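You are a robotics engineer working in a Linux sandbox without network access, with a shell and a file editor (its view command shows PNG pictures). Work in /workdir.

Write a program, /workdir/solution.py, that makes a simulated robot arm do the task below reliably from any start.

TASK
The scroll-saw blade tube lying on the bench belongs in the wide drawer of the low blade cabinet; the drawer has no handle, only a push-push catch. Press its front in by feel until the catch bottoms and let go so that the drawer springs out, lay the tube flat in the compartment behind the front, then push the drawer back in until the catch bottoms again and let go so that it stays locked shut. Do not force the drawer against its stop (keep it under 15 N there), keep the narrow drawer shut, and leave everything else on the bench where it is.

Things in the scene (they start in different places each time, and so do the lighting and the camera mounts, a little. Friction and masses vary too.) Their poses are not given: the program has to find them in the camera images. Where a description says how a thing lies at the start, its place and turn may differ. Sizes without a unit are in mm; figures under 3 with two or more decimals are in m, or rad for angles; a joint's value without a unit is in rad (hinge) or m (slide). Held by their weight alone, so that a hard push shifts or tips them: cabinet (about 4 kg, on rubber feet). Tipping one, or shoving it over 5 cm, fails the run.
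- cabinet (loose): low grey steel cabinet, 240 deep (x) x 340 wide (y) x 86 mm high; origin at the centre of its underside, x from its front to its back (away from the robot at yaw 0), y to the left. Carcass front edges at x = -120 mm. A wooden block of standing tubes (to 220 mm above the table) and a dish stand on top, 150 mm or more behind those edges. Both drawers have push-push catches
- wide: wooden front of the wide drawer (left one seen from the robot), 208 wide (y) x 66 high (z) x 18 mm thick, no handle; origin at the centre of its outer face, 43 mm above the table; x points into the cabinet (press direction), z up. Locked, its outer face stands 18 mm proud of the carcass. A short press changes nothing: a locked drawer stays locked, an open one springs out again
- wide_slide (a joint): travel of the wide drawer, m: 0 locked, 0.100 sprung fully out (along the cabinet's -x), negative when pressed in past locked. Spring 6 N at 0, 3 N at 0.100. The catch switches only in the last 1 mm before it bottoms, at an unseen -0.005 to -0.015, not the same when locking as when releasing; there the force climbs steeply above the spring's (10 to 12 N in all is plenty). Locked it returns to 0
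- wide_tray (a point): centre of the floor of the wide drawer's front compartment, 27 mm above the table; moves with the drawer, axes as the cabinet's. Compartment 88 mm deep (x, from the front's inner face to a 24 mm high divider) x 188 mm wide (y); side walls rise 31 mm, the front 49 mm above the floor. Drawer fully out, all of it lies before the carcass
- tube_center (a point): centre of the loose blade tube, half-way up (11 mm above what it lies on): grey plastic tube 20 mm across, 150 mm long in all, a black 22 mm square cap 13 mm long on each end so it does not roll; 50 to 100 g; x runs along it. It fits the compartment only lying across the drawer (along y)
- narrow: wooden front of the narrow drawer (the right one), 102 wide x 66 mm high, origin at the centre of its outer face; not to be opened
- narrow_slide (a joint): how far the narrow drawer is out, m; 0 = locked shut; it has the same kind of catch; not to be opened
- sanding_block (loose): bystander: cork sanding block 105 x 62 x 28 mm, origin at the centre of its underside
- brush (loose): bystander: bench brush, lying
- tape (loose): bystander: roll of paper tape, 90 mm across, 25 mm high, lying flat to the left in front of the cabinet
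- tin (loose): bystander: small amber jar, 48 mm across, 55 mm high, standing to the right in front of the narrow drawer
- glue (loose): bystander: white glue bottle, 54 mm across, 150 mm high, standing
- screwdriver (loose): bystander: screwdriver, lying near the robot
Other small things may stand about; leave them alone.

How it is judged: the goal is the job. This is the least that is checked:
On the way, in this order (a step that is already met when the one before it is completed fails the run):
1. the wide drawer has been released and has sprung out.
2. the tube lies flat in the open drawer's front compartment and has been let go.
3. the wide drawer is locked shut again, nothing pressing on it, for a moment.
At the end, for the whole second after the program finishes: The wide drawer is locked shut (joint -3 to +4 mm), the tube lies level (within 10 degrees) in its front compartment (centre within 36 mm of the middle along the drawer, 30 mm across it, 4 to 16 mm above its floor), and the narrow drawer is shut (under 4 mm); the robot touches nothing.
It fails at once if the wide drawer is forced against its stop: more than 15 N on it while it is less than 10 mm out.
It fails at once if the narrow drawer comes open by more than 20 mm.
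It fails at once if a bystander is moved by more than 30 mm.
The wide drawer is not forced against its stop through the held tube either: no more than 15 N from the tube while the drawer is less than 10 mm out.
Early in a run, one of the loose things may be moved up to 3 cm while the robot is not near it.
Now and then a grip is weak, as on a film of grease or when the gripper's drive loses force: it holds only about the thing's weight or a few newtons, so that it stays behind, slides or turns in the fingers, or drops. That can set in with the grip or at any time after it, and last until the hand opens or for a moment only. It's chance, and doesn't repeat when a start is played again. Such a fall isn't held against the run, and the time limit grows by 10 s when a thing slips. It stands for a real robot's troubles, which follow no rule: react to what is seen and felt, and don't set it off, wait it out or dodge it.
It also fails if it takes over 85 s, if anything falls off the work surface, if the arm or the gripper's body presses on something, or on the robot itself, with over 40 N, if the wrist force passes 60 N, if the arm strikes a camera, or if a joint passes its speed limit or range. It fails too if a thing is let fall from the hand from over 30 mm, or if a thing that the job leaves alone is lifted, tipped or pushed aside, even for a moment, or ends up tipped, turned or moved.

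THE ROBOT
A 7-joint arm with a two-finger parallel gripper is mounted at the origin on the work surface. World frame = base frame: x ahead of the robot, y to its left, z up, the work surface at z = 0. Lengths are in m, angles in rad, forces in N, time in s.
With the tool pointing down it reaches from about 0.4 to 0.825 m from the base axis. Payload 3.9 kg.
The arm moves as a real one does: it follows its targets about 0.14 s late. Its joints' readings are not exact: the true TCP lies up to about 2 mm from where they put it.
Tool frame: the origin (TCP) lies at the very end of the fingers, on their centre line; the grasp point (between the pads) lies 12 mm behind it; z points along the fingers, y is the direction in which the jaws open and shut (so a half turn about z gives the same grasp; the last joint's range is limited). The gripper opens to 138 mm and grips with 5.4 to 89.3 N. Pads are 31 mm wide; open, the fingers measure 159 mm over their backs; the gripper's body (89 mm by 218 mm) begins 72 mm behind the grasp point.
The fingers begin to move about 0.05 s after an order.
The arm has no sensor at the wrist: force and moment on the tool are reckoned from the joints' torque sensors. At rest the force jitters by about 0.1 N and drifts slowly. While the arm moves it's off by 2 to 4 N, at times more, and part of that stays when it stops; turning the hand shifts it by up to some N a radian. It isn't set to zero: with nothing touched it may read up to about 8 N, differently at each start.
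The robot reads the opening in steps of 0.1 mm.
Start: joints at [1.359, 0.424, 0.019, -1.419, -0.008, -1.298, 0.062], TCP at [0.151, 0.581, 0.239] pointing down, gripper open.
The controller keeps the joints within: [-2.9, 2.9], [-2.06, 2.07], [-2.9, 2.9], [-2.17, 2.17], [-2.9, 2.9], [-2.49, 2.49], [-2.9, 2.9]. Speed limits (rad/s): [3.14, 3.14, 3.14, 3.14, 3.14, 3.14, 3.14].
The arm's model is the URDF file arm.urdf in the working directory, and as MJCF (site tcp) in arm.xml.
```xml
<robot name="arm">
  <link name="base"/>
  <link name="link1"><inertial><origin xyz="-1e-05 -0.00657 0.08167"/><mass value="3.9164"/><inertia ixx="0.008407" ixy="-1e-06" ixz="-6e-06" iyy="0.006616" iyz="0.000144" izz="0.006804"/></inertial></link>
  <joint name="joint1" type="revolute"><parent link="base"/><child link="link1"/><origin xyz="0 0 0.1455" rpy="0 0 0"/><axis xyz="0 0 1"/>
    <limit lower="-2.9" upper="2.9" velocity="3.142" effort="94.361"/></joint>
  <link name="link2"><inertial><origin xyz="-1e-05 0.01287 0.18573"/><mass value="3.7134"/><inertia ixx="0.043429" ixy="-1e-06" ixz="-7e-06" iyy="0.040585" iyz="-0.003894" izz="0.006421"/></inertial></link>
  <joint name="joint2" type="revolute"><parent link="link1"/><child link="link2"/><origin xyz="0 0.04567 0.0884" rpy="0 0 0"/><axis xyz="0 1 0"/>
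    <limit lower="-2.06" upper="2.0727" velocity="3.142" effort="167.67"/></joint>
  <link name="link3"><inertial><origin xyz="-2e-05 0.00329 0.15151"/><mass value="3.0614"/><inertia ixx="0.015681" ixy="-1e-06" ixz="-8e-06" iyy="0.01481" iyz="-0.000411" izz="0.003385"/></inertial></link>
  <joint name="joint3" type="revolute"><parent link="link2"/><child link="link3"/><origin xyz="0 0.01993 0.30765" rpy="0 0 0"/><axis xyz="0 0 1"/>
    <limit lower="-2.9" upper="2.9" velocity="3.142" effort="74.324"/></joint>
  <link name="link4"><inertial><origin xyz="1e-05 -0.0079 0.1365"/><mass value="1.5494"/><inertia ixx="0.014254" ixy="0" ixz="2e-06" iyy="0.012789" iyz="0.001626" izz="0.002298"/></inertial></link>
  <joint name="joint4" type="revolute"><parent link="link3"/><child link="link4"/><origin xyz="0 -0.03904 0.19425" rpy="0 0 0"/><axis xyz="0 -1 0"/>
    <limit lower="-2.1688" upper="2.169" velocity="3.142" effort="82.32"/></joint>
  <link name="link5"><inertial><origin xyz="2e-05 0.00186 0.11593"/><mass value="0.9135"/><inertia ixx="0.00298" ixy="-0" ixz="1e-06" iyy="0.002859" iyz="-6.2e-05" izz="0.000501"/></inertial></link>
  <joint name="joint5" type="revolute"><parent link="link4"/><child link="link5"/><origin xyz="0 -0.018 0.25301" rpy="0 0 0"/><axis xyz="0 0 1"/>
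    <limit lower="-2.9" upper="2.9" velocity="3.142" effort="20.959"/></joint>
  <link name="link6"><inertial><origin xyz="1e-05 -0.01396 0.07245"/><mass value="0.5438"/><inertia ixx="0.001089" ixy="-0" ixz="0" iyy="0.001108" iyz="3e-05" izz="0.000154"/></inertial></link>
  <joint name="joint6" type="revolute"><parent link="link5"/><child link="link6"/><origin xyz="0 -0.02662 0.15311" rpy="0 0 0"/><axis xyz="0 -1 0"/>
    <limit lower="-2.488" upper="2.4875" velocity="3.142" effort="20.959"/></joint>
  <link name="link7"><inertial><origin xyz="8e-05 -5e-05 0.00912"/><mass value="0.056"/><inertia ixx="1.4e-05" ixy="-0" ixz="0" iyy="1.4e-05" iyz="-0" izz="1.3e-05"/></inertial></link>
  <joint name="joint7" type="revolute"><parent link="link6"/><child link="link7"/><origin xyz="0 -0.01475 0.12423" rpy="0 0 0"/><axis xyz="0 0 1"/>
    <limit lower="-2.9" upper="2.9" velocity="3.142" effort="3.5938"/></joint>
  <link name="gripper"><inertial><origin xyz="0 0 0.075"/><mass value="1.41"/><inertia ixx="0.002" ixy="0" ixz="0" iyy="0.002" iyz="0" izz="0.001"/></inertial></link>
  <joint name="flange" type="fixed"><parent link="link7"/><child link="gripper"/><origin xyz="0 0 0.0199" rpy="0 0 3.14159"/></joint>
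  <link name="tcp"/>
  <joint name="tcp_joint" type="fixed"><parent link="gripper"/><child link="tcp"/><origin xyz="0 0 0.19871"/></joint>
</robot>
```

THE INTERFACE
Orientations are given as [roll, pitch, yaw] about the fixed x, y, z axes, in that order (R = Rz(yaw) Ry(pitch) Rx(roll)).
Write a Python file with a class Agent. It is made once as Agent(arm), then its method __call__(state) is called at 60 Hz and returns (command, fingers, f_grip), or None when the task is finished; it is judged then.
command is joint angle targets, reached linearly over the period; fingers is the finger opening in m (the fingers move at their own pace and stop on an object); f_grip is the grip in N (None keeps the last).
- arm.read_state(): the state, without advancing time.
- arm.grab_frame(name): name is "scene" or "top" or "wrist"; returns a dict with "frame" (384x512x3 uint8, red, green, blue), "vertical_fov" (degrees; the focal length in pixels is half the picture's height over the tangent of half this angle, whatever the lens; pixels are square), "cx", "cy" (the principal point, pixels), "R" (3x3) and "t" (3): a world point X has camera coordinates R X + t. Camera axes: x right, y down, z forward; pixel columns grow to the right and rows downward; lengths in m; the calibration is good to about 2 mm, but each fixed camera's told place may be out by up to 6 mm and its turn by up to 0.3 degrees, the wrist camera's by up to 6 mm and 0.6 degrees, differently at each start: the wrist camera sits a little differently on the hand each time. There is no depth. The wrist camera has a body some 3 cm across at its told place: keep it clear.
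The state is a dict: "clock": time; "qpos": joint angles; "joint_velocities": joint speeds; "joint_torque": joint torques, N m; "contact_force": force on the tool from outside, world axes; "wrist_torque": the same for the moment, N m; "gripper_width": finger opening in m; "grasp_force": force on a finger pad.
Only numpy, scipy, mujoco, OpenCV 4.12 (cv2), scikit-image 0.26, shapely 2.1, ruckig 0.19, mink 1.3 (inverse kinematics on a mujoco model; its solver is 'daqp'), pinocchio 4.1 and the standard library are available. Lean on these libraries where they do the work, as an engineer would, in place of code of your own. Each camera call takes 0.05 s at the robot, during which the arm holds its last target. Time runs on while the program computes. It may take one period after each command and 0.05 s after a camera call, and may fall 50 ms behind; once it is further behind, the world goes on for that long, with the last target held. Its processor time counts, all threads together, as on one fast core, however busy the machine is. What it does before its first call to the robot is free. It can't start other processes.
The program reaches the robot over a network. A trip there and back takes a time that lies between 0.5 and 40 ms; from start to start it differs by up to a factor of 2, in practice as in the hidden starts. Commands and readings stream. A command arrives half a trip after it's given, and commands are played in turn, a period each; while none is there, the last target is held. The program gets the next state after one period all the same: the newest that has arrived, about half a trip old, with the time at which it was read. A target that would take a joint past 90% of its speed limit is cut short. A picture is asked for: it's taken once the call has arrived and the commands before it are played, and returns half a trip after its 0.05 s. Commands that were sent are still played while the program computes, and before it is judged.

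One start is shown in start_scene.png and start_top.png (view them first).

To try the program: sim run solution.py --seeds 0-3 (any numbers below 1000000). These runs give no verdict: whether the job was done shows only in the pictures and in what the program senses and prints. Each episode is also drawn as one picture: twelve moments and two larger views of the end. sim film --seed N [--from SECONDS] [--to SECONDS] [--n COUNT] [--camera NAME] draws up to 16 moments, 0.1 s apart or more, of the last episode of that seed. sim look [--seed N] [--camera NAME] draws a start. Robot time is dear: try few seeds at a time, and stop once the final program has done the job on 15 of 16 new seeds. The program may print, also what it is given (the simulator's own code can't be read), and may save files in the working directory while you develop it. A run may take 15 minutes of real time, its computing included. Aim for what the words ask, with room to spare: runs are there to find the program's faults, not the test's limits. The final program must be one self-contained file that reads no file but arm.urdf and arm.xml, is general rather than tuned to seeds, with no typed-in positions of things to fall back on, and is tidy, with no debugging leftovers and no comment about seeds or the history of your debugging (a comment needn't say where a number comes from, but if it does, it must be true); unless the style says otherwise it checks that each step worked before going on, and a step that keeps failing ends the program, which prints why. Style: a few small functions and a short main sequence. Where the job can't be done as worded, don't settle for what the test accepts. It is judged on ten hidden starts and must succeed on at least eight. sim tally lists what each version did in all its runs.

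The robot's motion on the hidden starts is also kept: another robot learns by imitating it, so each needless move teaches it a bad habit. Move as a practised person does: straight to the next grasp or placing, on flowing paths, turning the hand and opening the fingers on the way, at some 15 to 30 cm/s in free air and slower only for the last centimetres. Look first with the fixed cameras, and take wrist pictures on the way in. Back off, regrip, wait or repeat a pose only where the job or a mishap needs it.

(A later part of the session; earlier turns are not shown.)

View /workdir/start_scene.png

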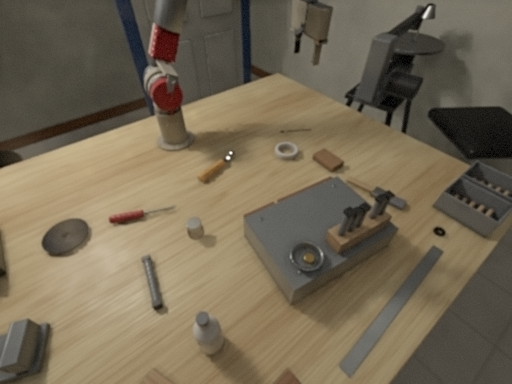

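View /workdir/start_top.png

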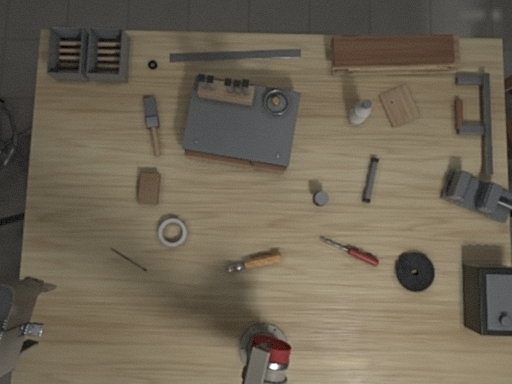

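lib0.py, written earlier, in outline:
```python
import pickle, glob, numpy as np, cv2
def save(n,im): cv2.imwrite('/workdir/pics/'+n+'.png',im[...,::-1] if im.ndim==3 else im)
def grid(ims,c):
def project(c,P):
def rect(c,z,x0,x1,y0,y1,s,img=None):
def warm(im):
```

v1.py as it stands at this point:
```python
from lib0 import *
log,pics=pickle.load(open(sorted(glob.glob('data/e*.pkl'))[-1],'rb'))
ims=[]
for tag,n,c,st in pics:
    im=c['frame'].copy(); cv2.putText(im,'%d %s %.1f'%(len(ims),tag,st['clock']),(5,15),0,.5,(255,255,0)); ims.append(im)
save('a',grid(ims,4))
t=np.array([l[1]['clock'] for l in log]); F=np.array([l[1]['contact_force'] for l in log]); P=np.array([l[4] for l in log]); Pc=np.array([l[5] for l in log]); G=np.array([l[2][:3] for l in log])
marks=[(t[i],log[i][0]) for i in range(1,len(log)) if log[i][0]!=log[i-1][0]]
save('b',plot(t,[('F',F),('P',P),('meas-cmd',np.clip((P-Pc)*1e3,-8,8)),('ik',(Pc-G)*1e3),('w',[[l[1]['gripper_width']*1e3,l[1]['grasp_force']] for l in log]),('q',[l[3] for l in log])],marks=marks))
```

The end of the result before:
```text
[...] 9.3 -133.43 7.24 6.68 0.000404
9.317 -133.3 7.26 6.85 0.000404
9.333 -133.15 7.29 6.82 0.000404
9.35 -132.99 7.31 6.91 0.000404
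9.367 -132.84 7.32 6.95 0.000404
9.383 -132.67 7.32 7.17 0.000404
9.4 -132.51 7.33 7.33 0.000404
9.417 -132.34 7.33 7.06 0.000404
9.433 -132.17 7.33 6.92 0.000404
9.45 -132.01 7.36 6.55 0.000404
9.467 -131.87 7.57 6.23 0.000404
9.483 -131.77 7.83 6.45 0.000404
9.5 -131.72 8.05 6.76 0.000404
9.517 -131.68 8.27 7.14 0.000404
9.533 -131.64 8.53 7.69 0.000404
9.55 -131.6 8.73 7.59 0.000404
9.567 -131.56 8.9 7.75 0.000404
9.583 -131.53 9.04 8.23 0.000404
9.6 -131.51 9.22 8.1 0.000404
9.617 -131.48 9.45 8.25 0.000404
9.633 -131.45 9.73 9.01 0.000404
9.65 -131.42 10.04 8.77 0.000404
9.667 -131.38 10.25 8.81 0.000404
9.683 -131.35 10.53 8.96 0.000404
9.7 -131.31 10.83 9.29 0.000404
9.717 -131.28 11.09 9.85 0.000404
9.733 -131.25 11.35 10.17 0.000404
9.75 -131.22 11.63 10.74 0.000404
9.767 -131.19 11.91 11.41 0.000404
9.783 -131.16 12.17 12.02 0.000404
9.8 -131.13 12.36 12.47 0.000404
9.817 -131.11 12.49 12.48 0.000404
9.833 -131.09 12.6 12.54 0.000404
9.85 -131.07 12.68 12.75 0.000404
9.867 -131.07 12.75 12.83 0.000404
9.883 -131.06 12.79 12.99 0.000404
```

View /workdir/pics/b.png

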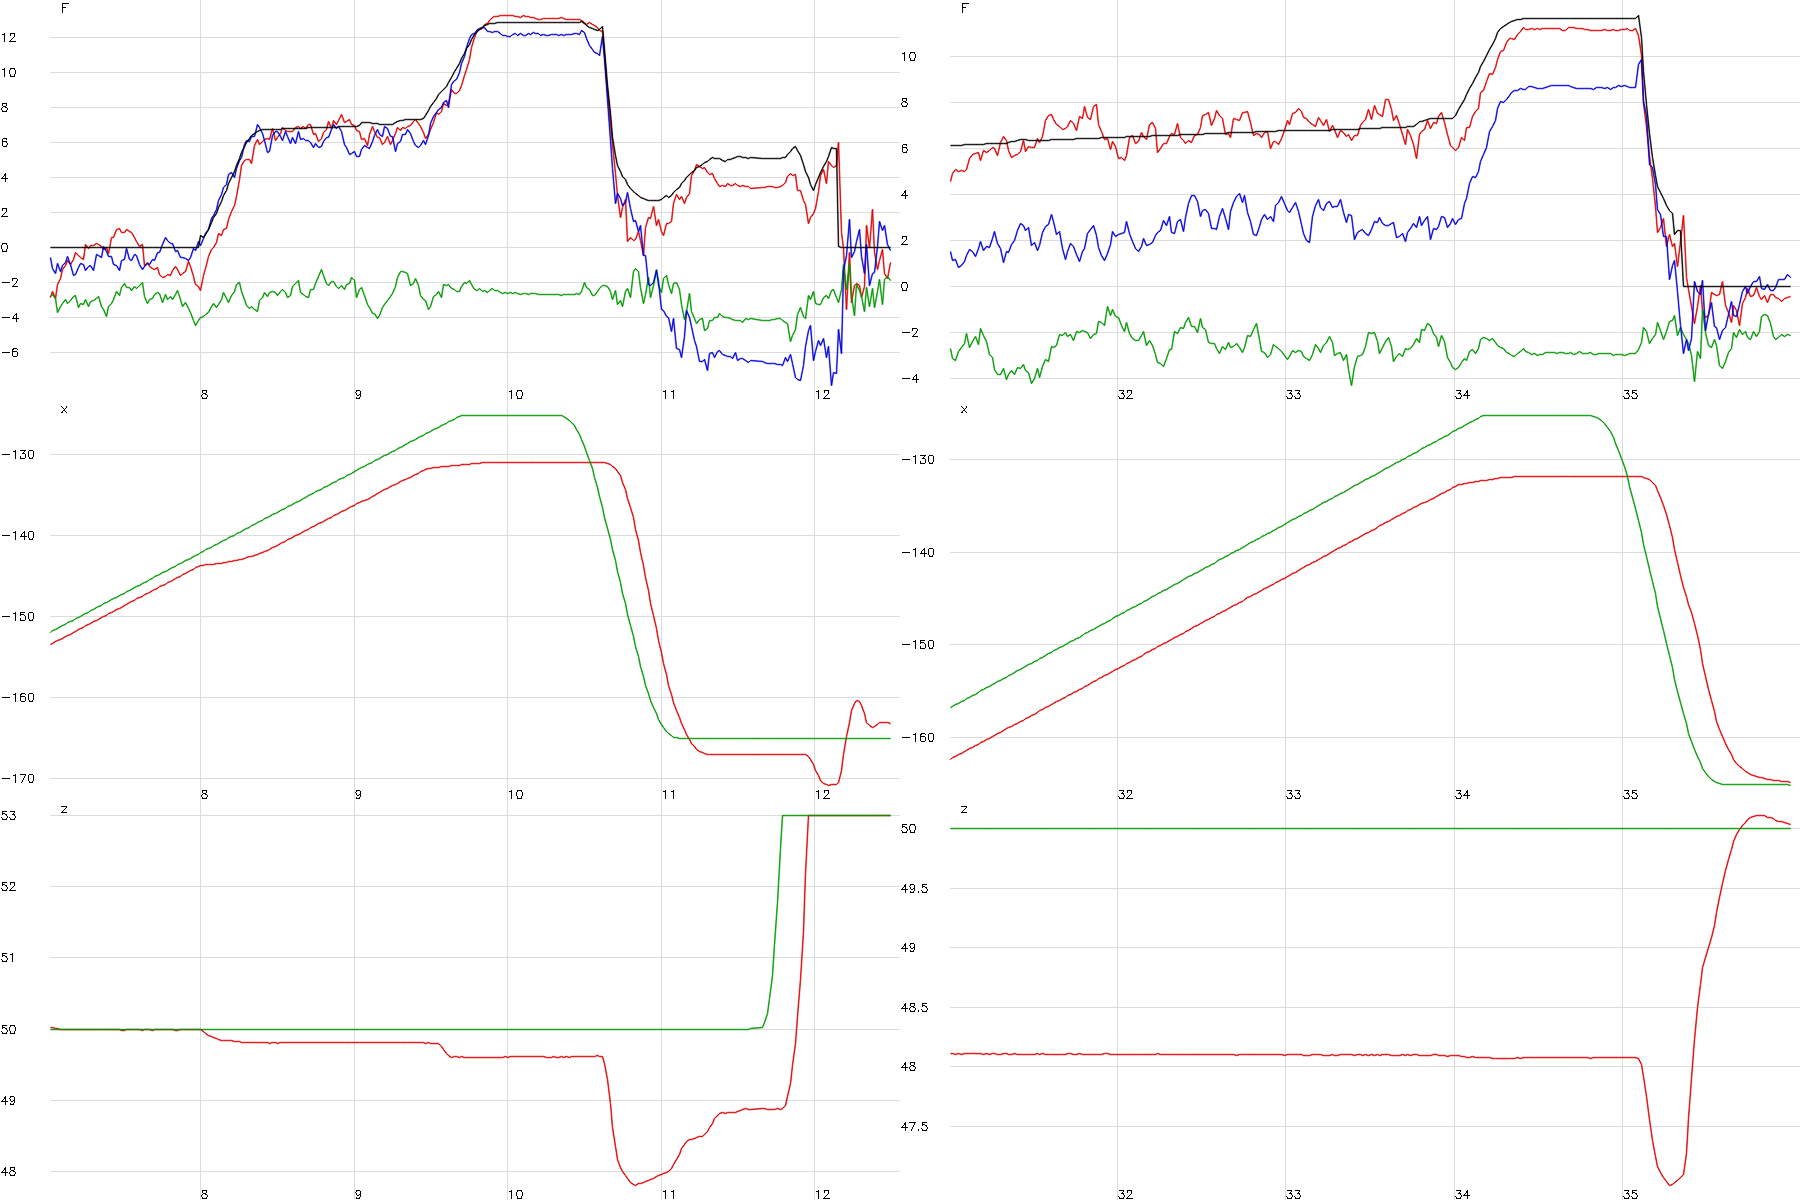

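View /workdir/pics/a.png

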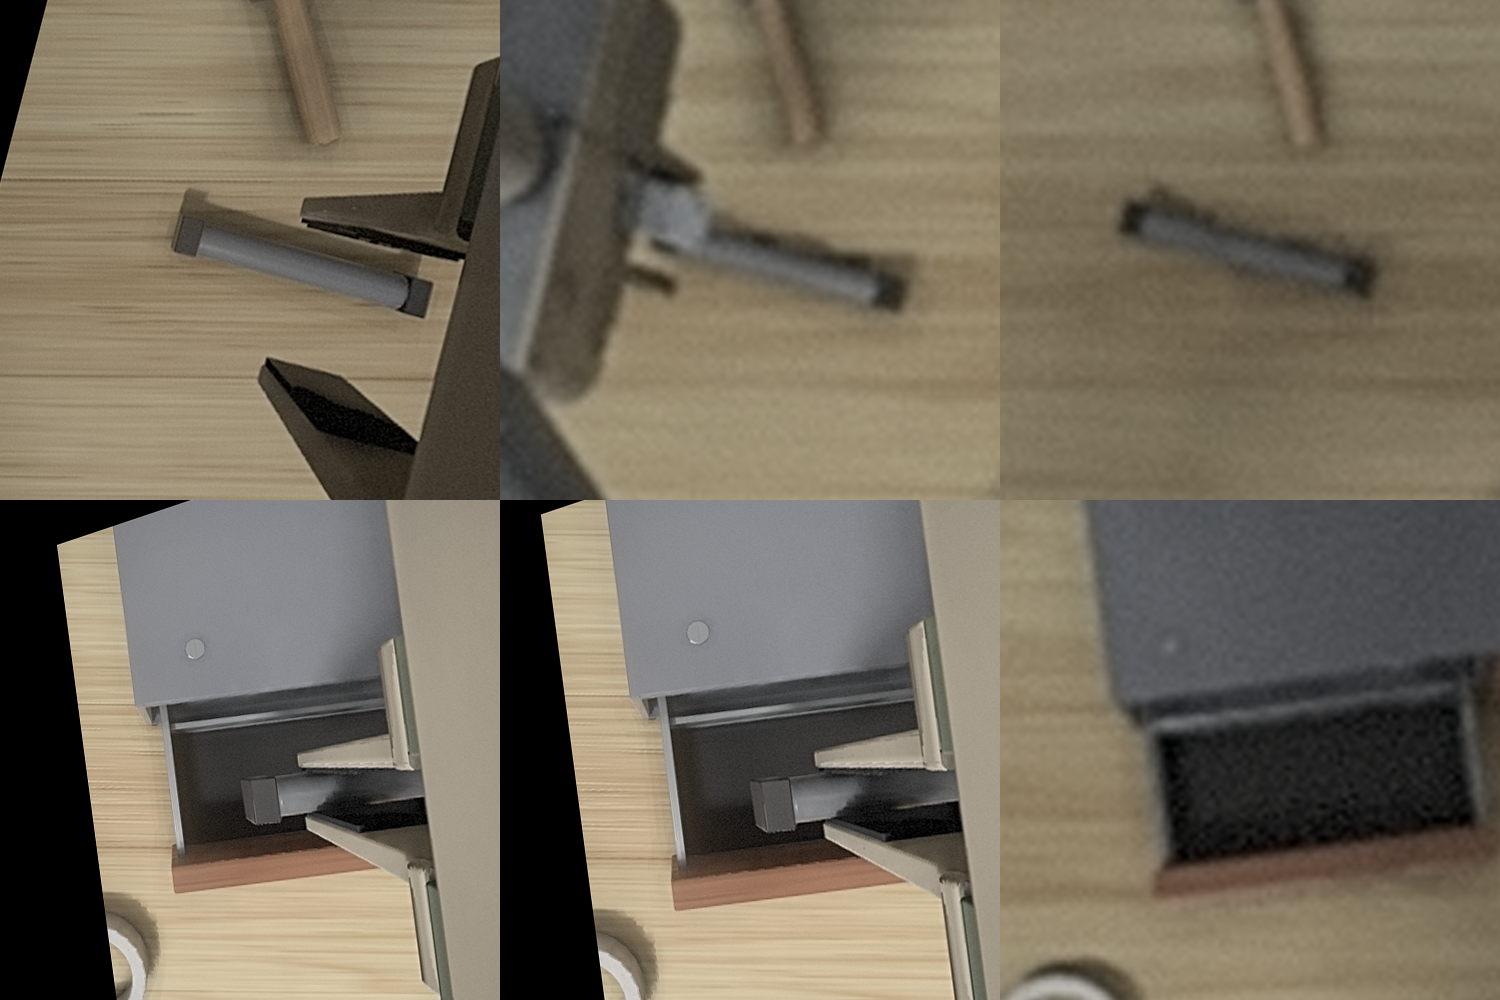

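```bash
cd /workdir; time (seq 100 179 | xargs -P4 -I{} sim look --seed {} --camera top >/dev/null); python -c "
from lib0 import *
ims=[]
for s in range(100,180):
    im=cv2.imread(f'pics/look_{s}.png')[60:290,90:490,::-1].copy(); cv2.putText(im,str(s),(3,14),0,.5,(255,255,0)); ims.append(im)
save('a',grid(ims[:40],5)); save('b',grid(ims[40:],5))
log,pics=pickle.load(open(sorted(glob.glob('data/e*.pkl'))[-1],'rb'))
t=np.array([l[1]['clock'] for l in log]); d=np.diff(t); print(d[d>.02].round(3))
"
```

View /workdir/pics/a.png

View /workdir/pics/b.png

```text

real	0m46.239s
user	0m2.009s
sys	0m0.421s
[ WARN:0@0.032] global loadsave.cpp:275 findDecoder imread_('pics/look_100.png'): can't open/read file: check file path/integrity
Traceback (most recent call last):
  File "<string>", line 5, in <module>
    im=cv2.imread(f'pics/look_{s}.png')[60:290,90:490,::-1].copy(); cv2.putText(im,str(s),(3,14),0,.5,(255,255,0)); ims.append(im)
       ~~~~~~~~~~~~~~~~~~~~~~~~~~~~~~~~^^^^^^^^^^^^^^^^^^^^
TypeError: 'NoneType' object is not subscriptable
```

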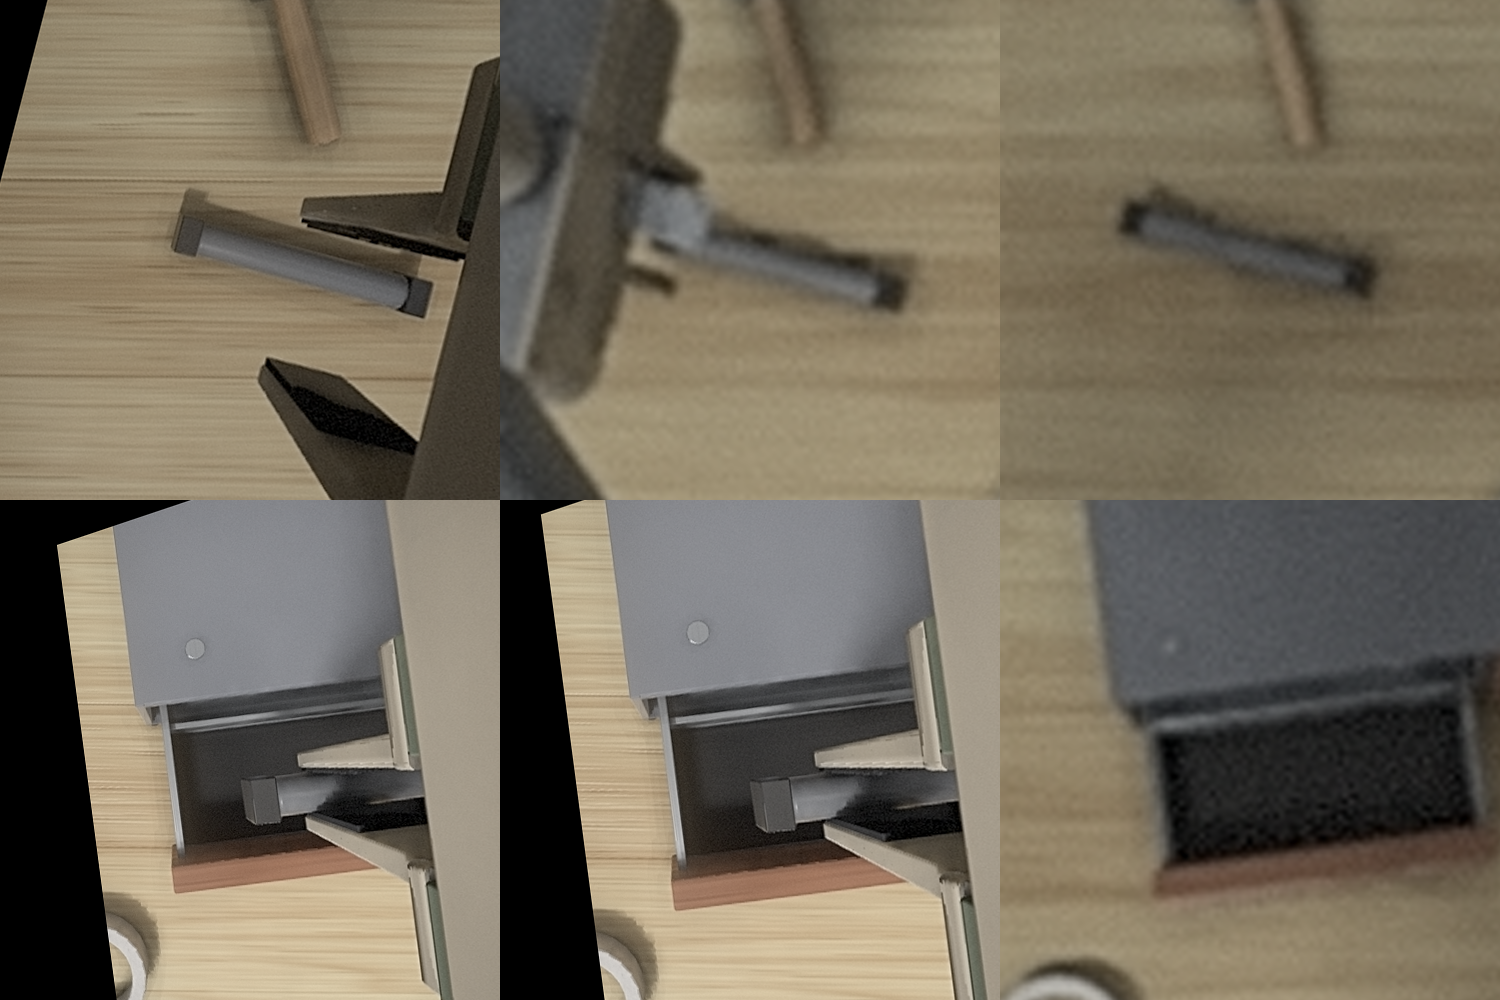

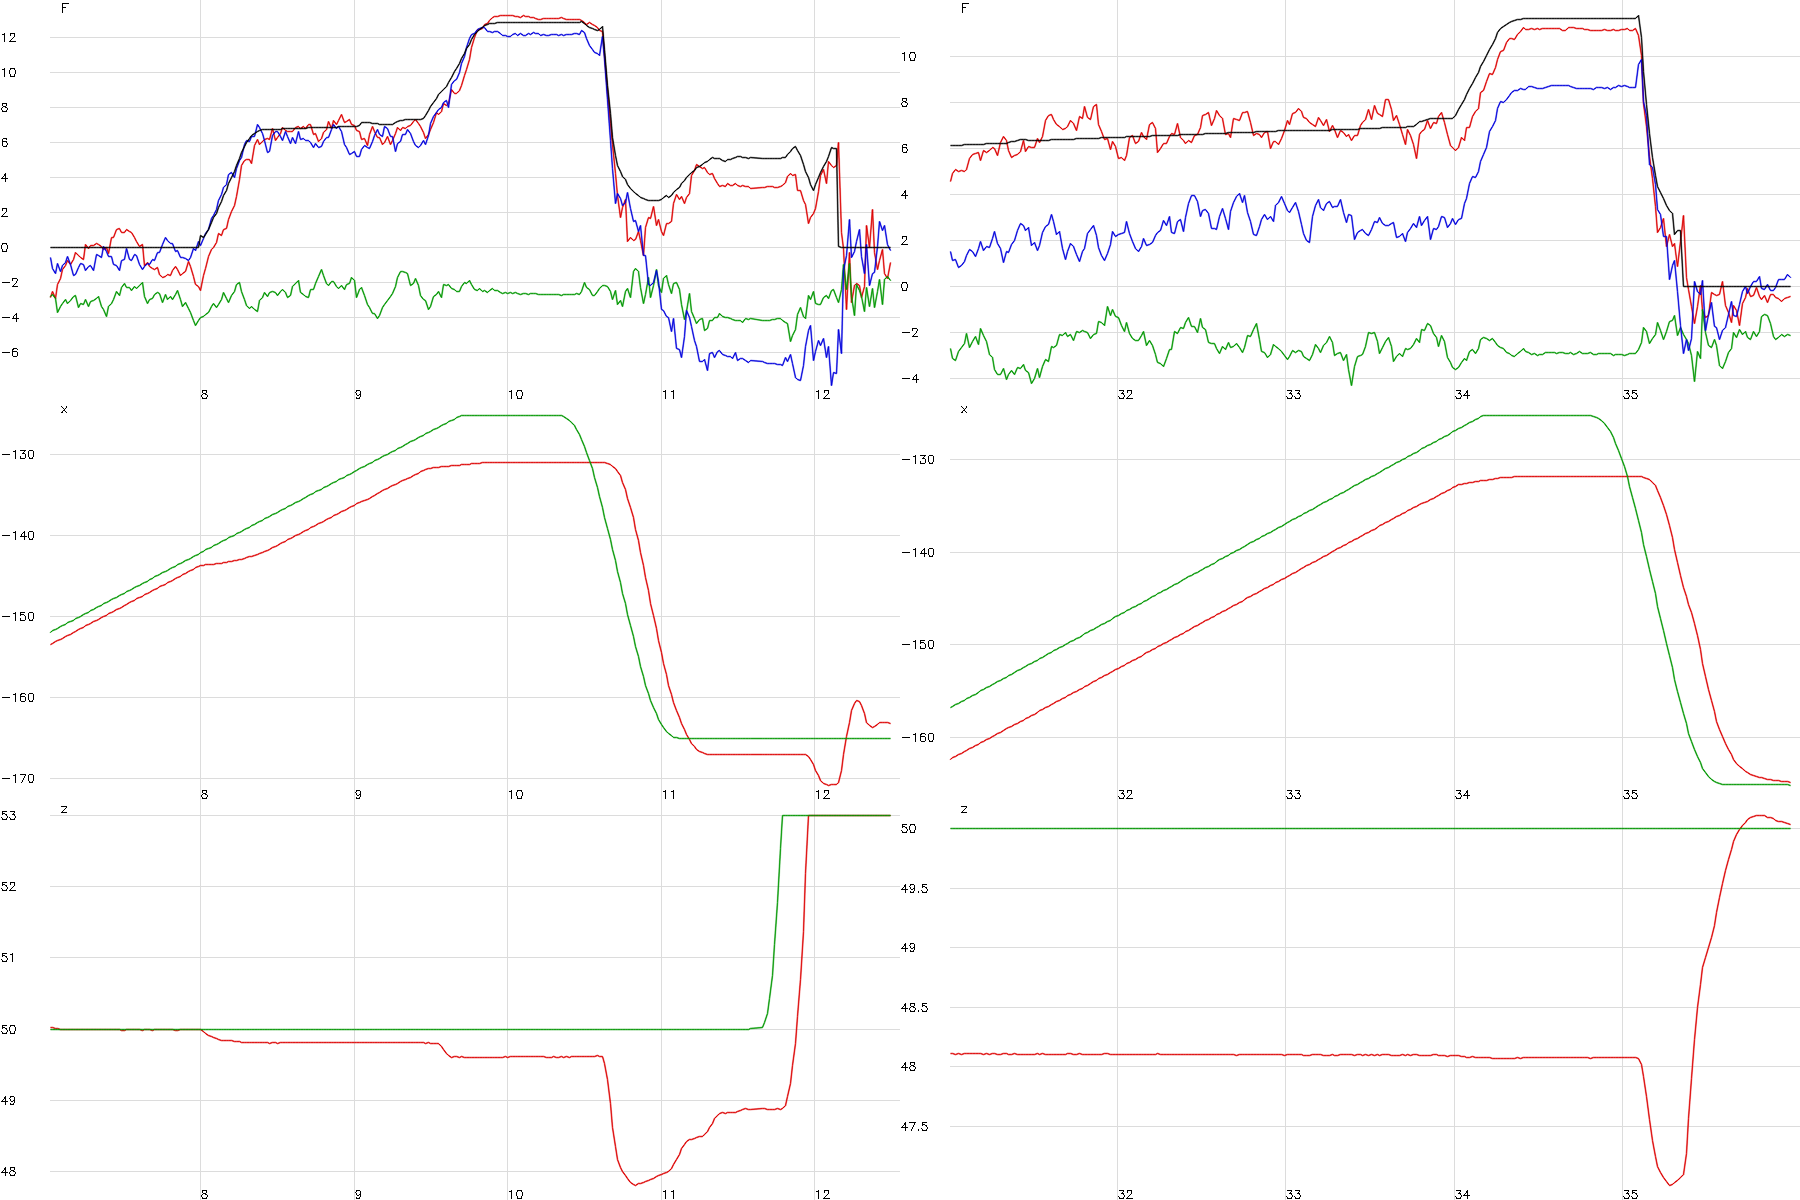

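```bash
cd /workdir; ls pics | grep -c look; python -c "
from lib0 import *
ims=[]
for s in range(3,83):
    im=cv2.imread(f'pics/look_{s}.png')
    if im is None: continue
    im=im[60:290,90:490,::-1].copy(); cv2.putText(im,str(s),(3,14),0,.5,(255,255,0)); ims.append(im)
save('a',grid(ims[:40],5)); save('b',grid(ims[40:],5))
log,pics=pickle.load(open(sorted(glob.glob('data/e*.pkl'))[-1],'rb'))
t=np.array([l[1]['clock'] for l in log]); d=np.diff(t); print(d[d>.02].round(3))
"
```

View /workdir/pics/a.png

View /workdir/pics/b.png

```text
82
[0.075 0.083 0.075 0.075 0.192 0.075 0.083 0.192 0.133 0.075 0.075 0.075
 0.192 0.075 0.142 0.075 0.075]
```

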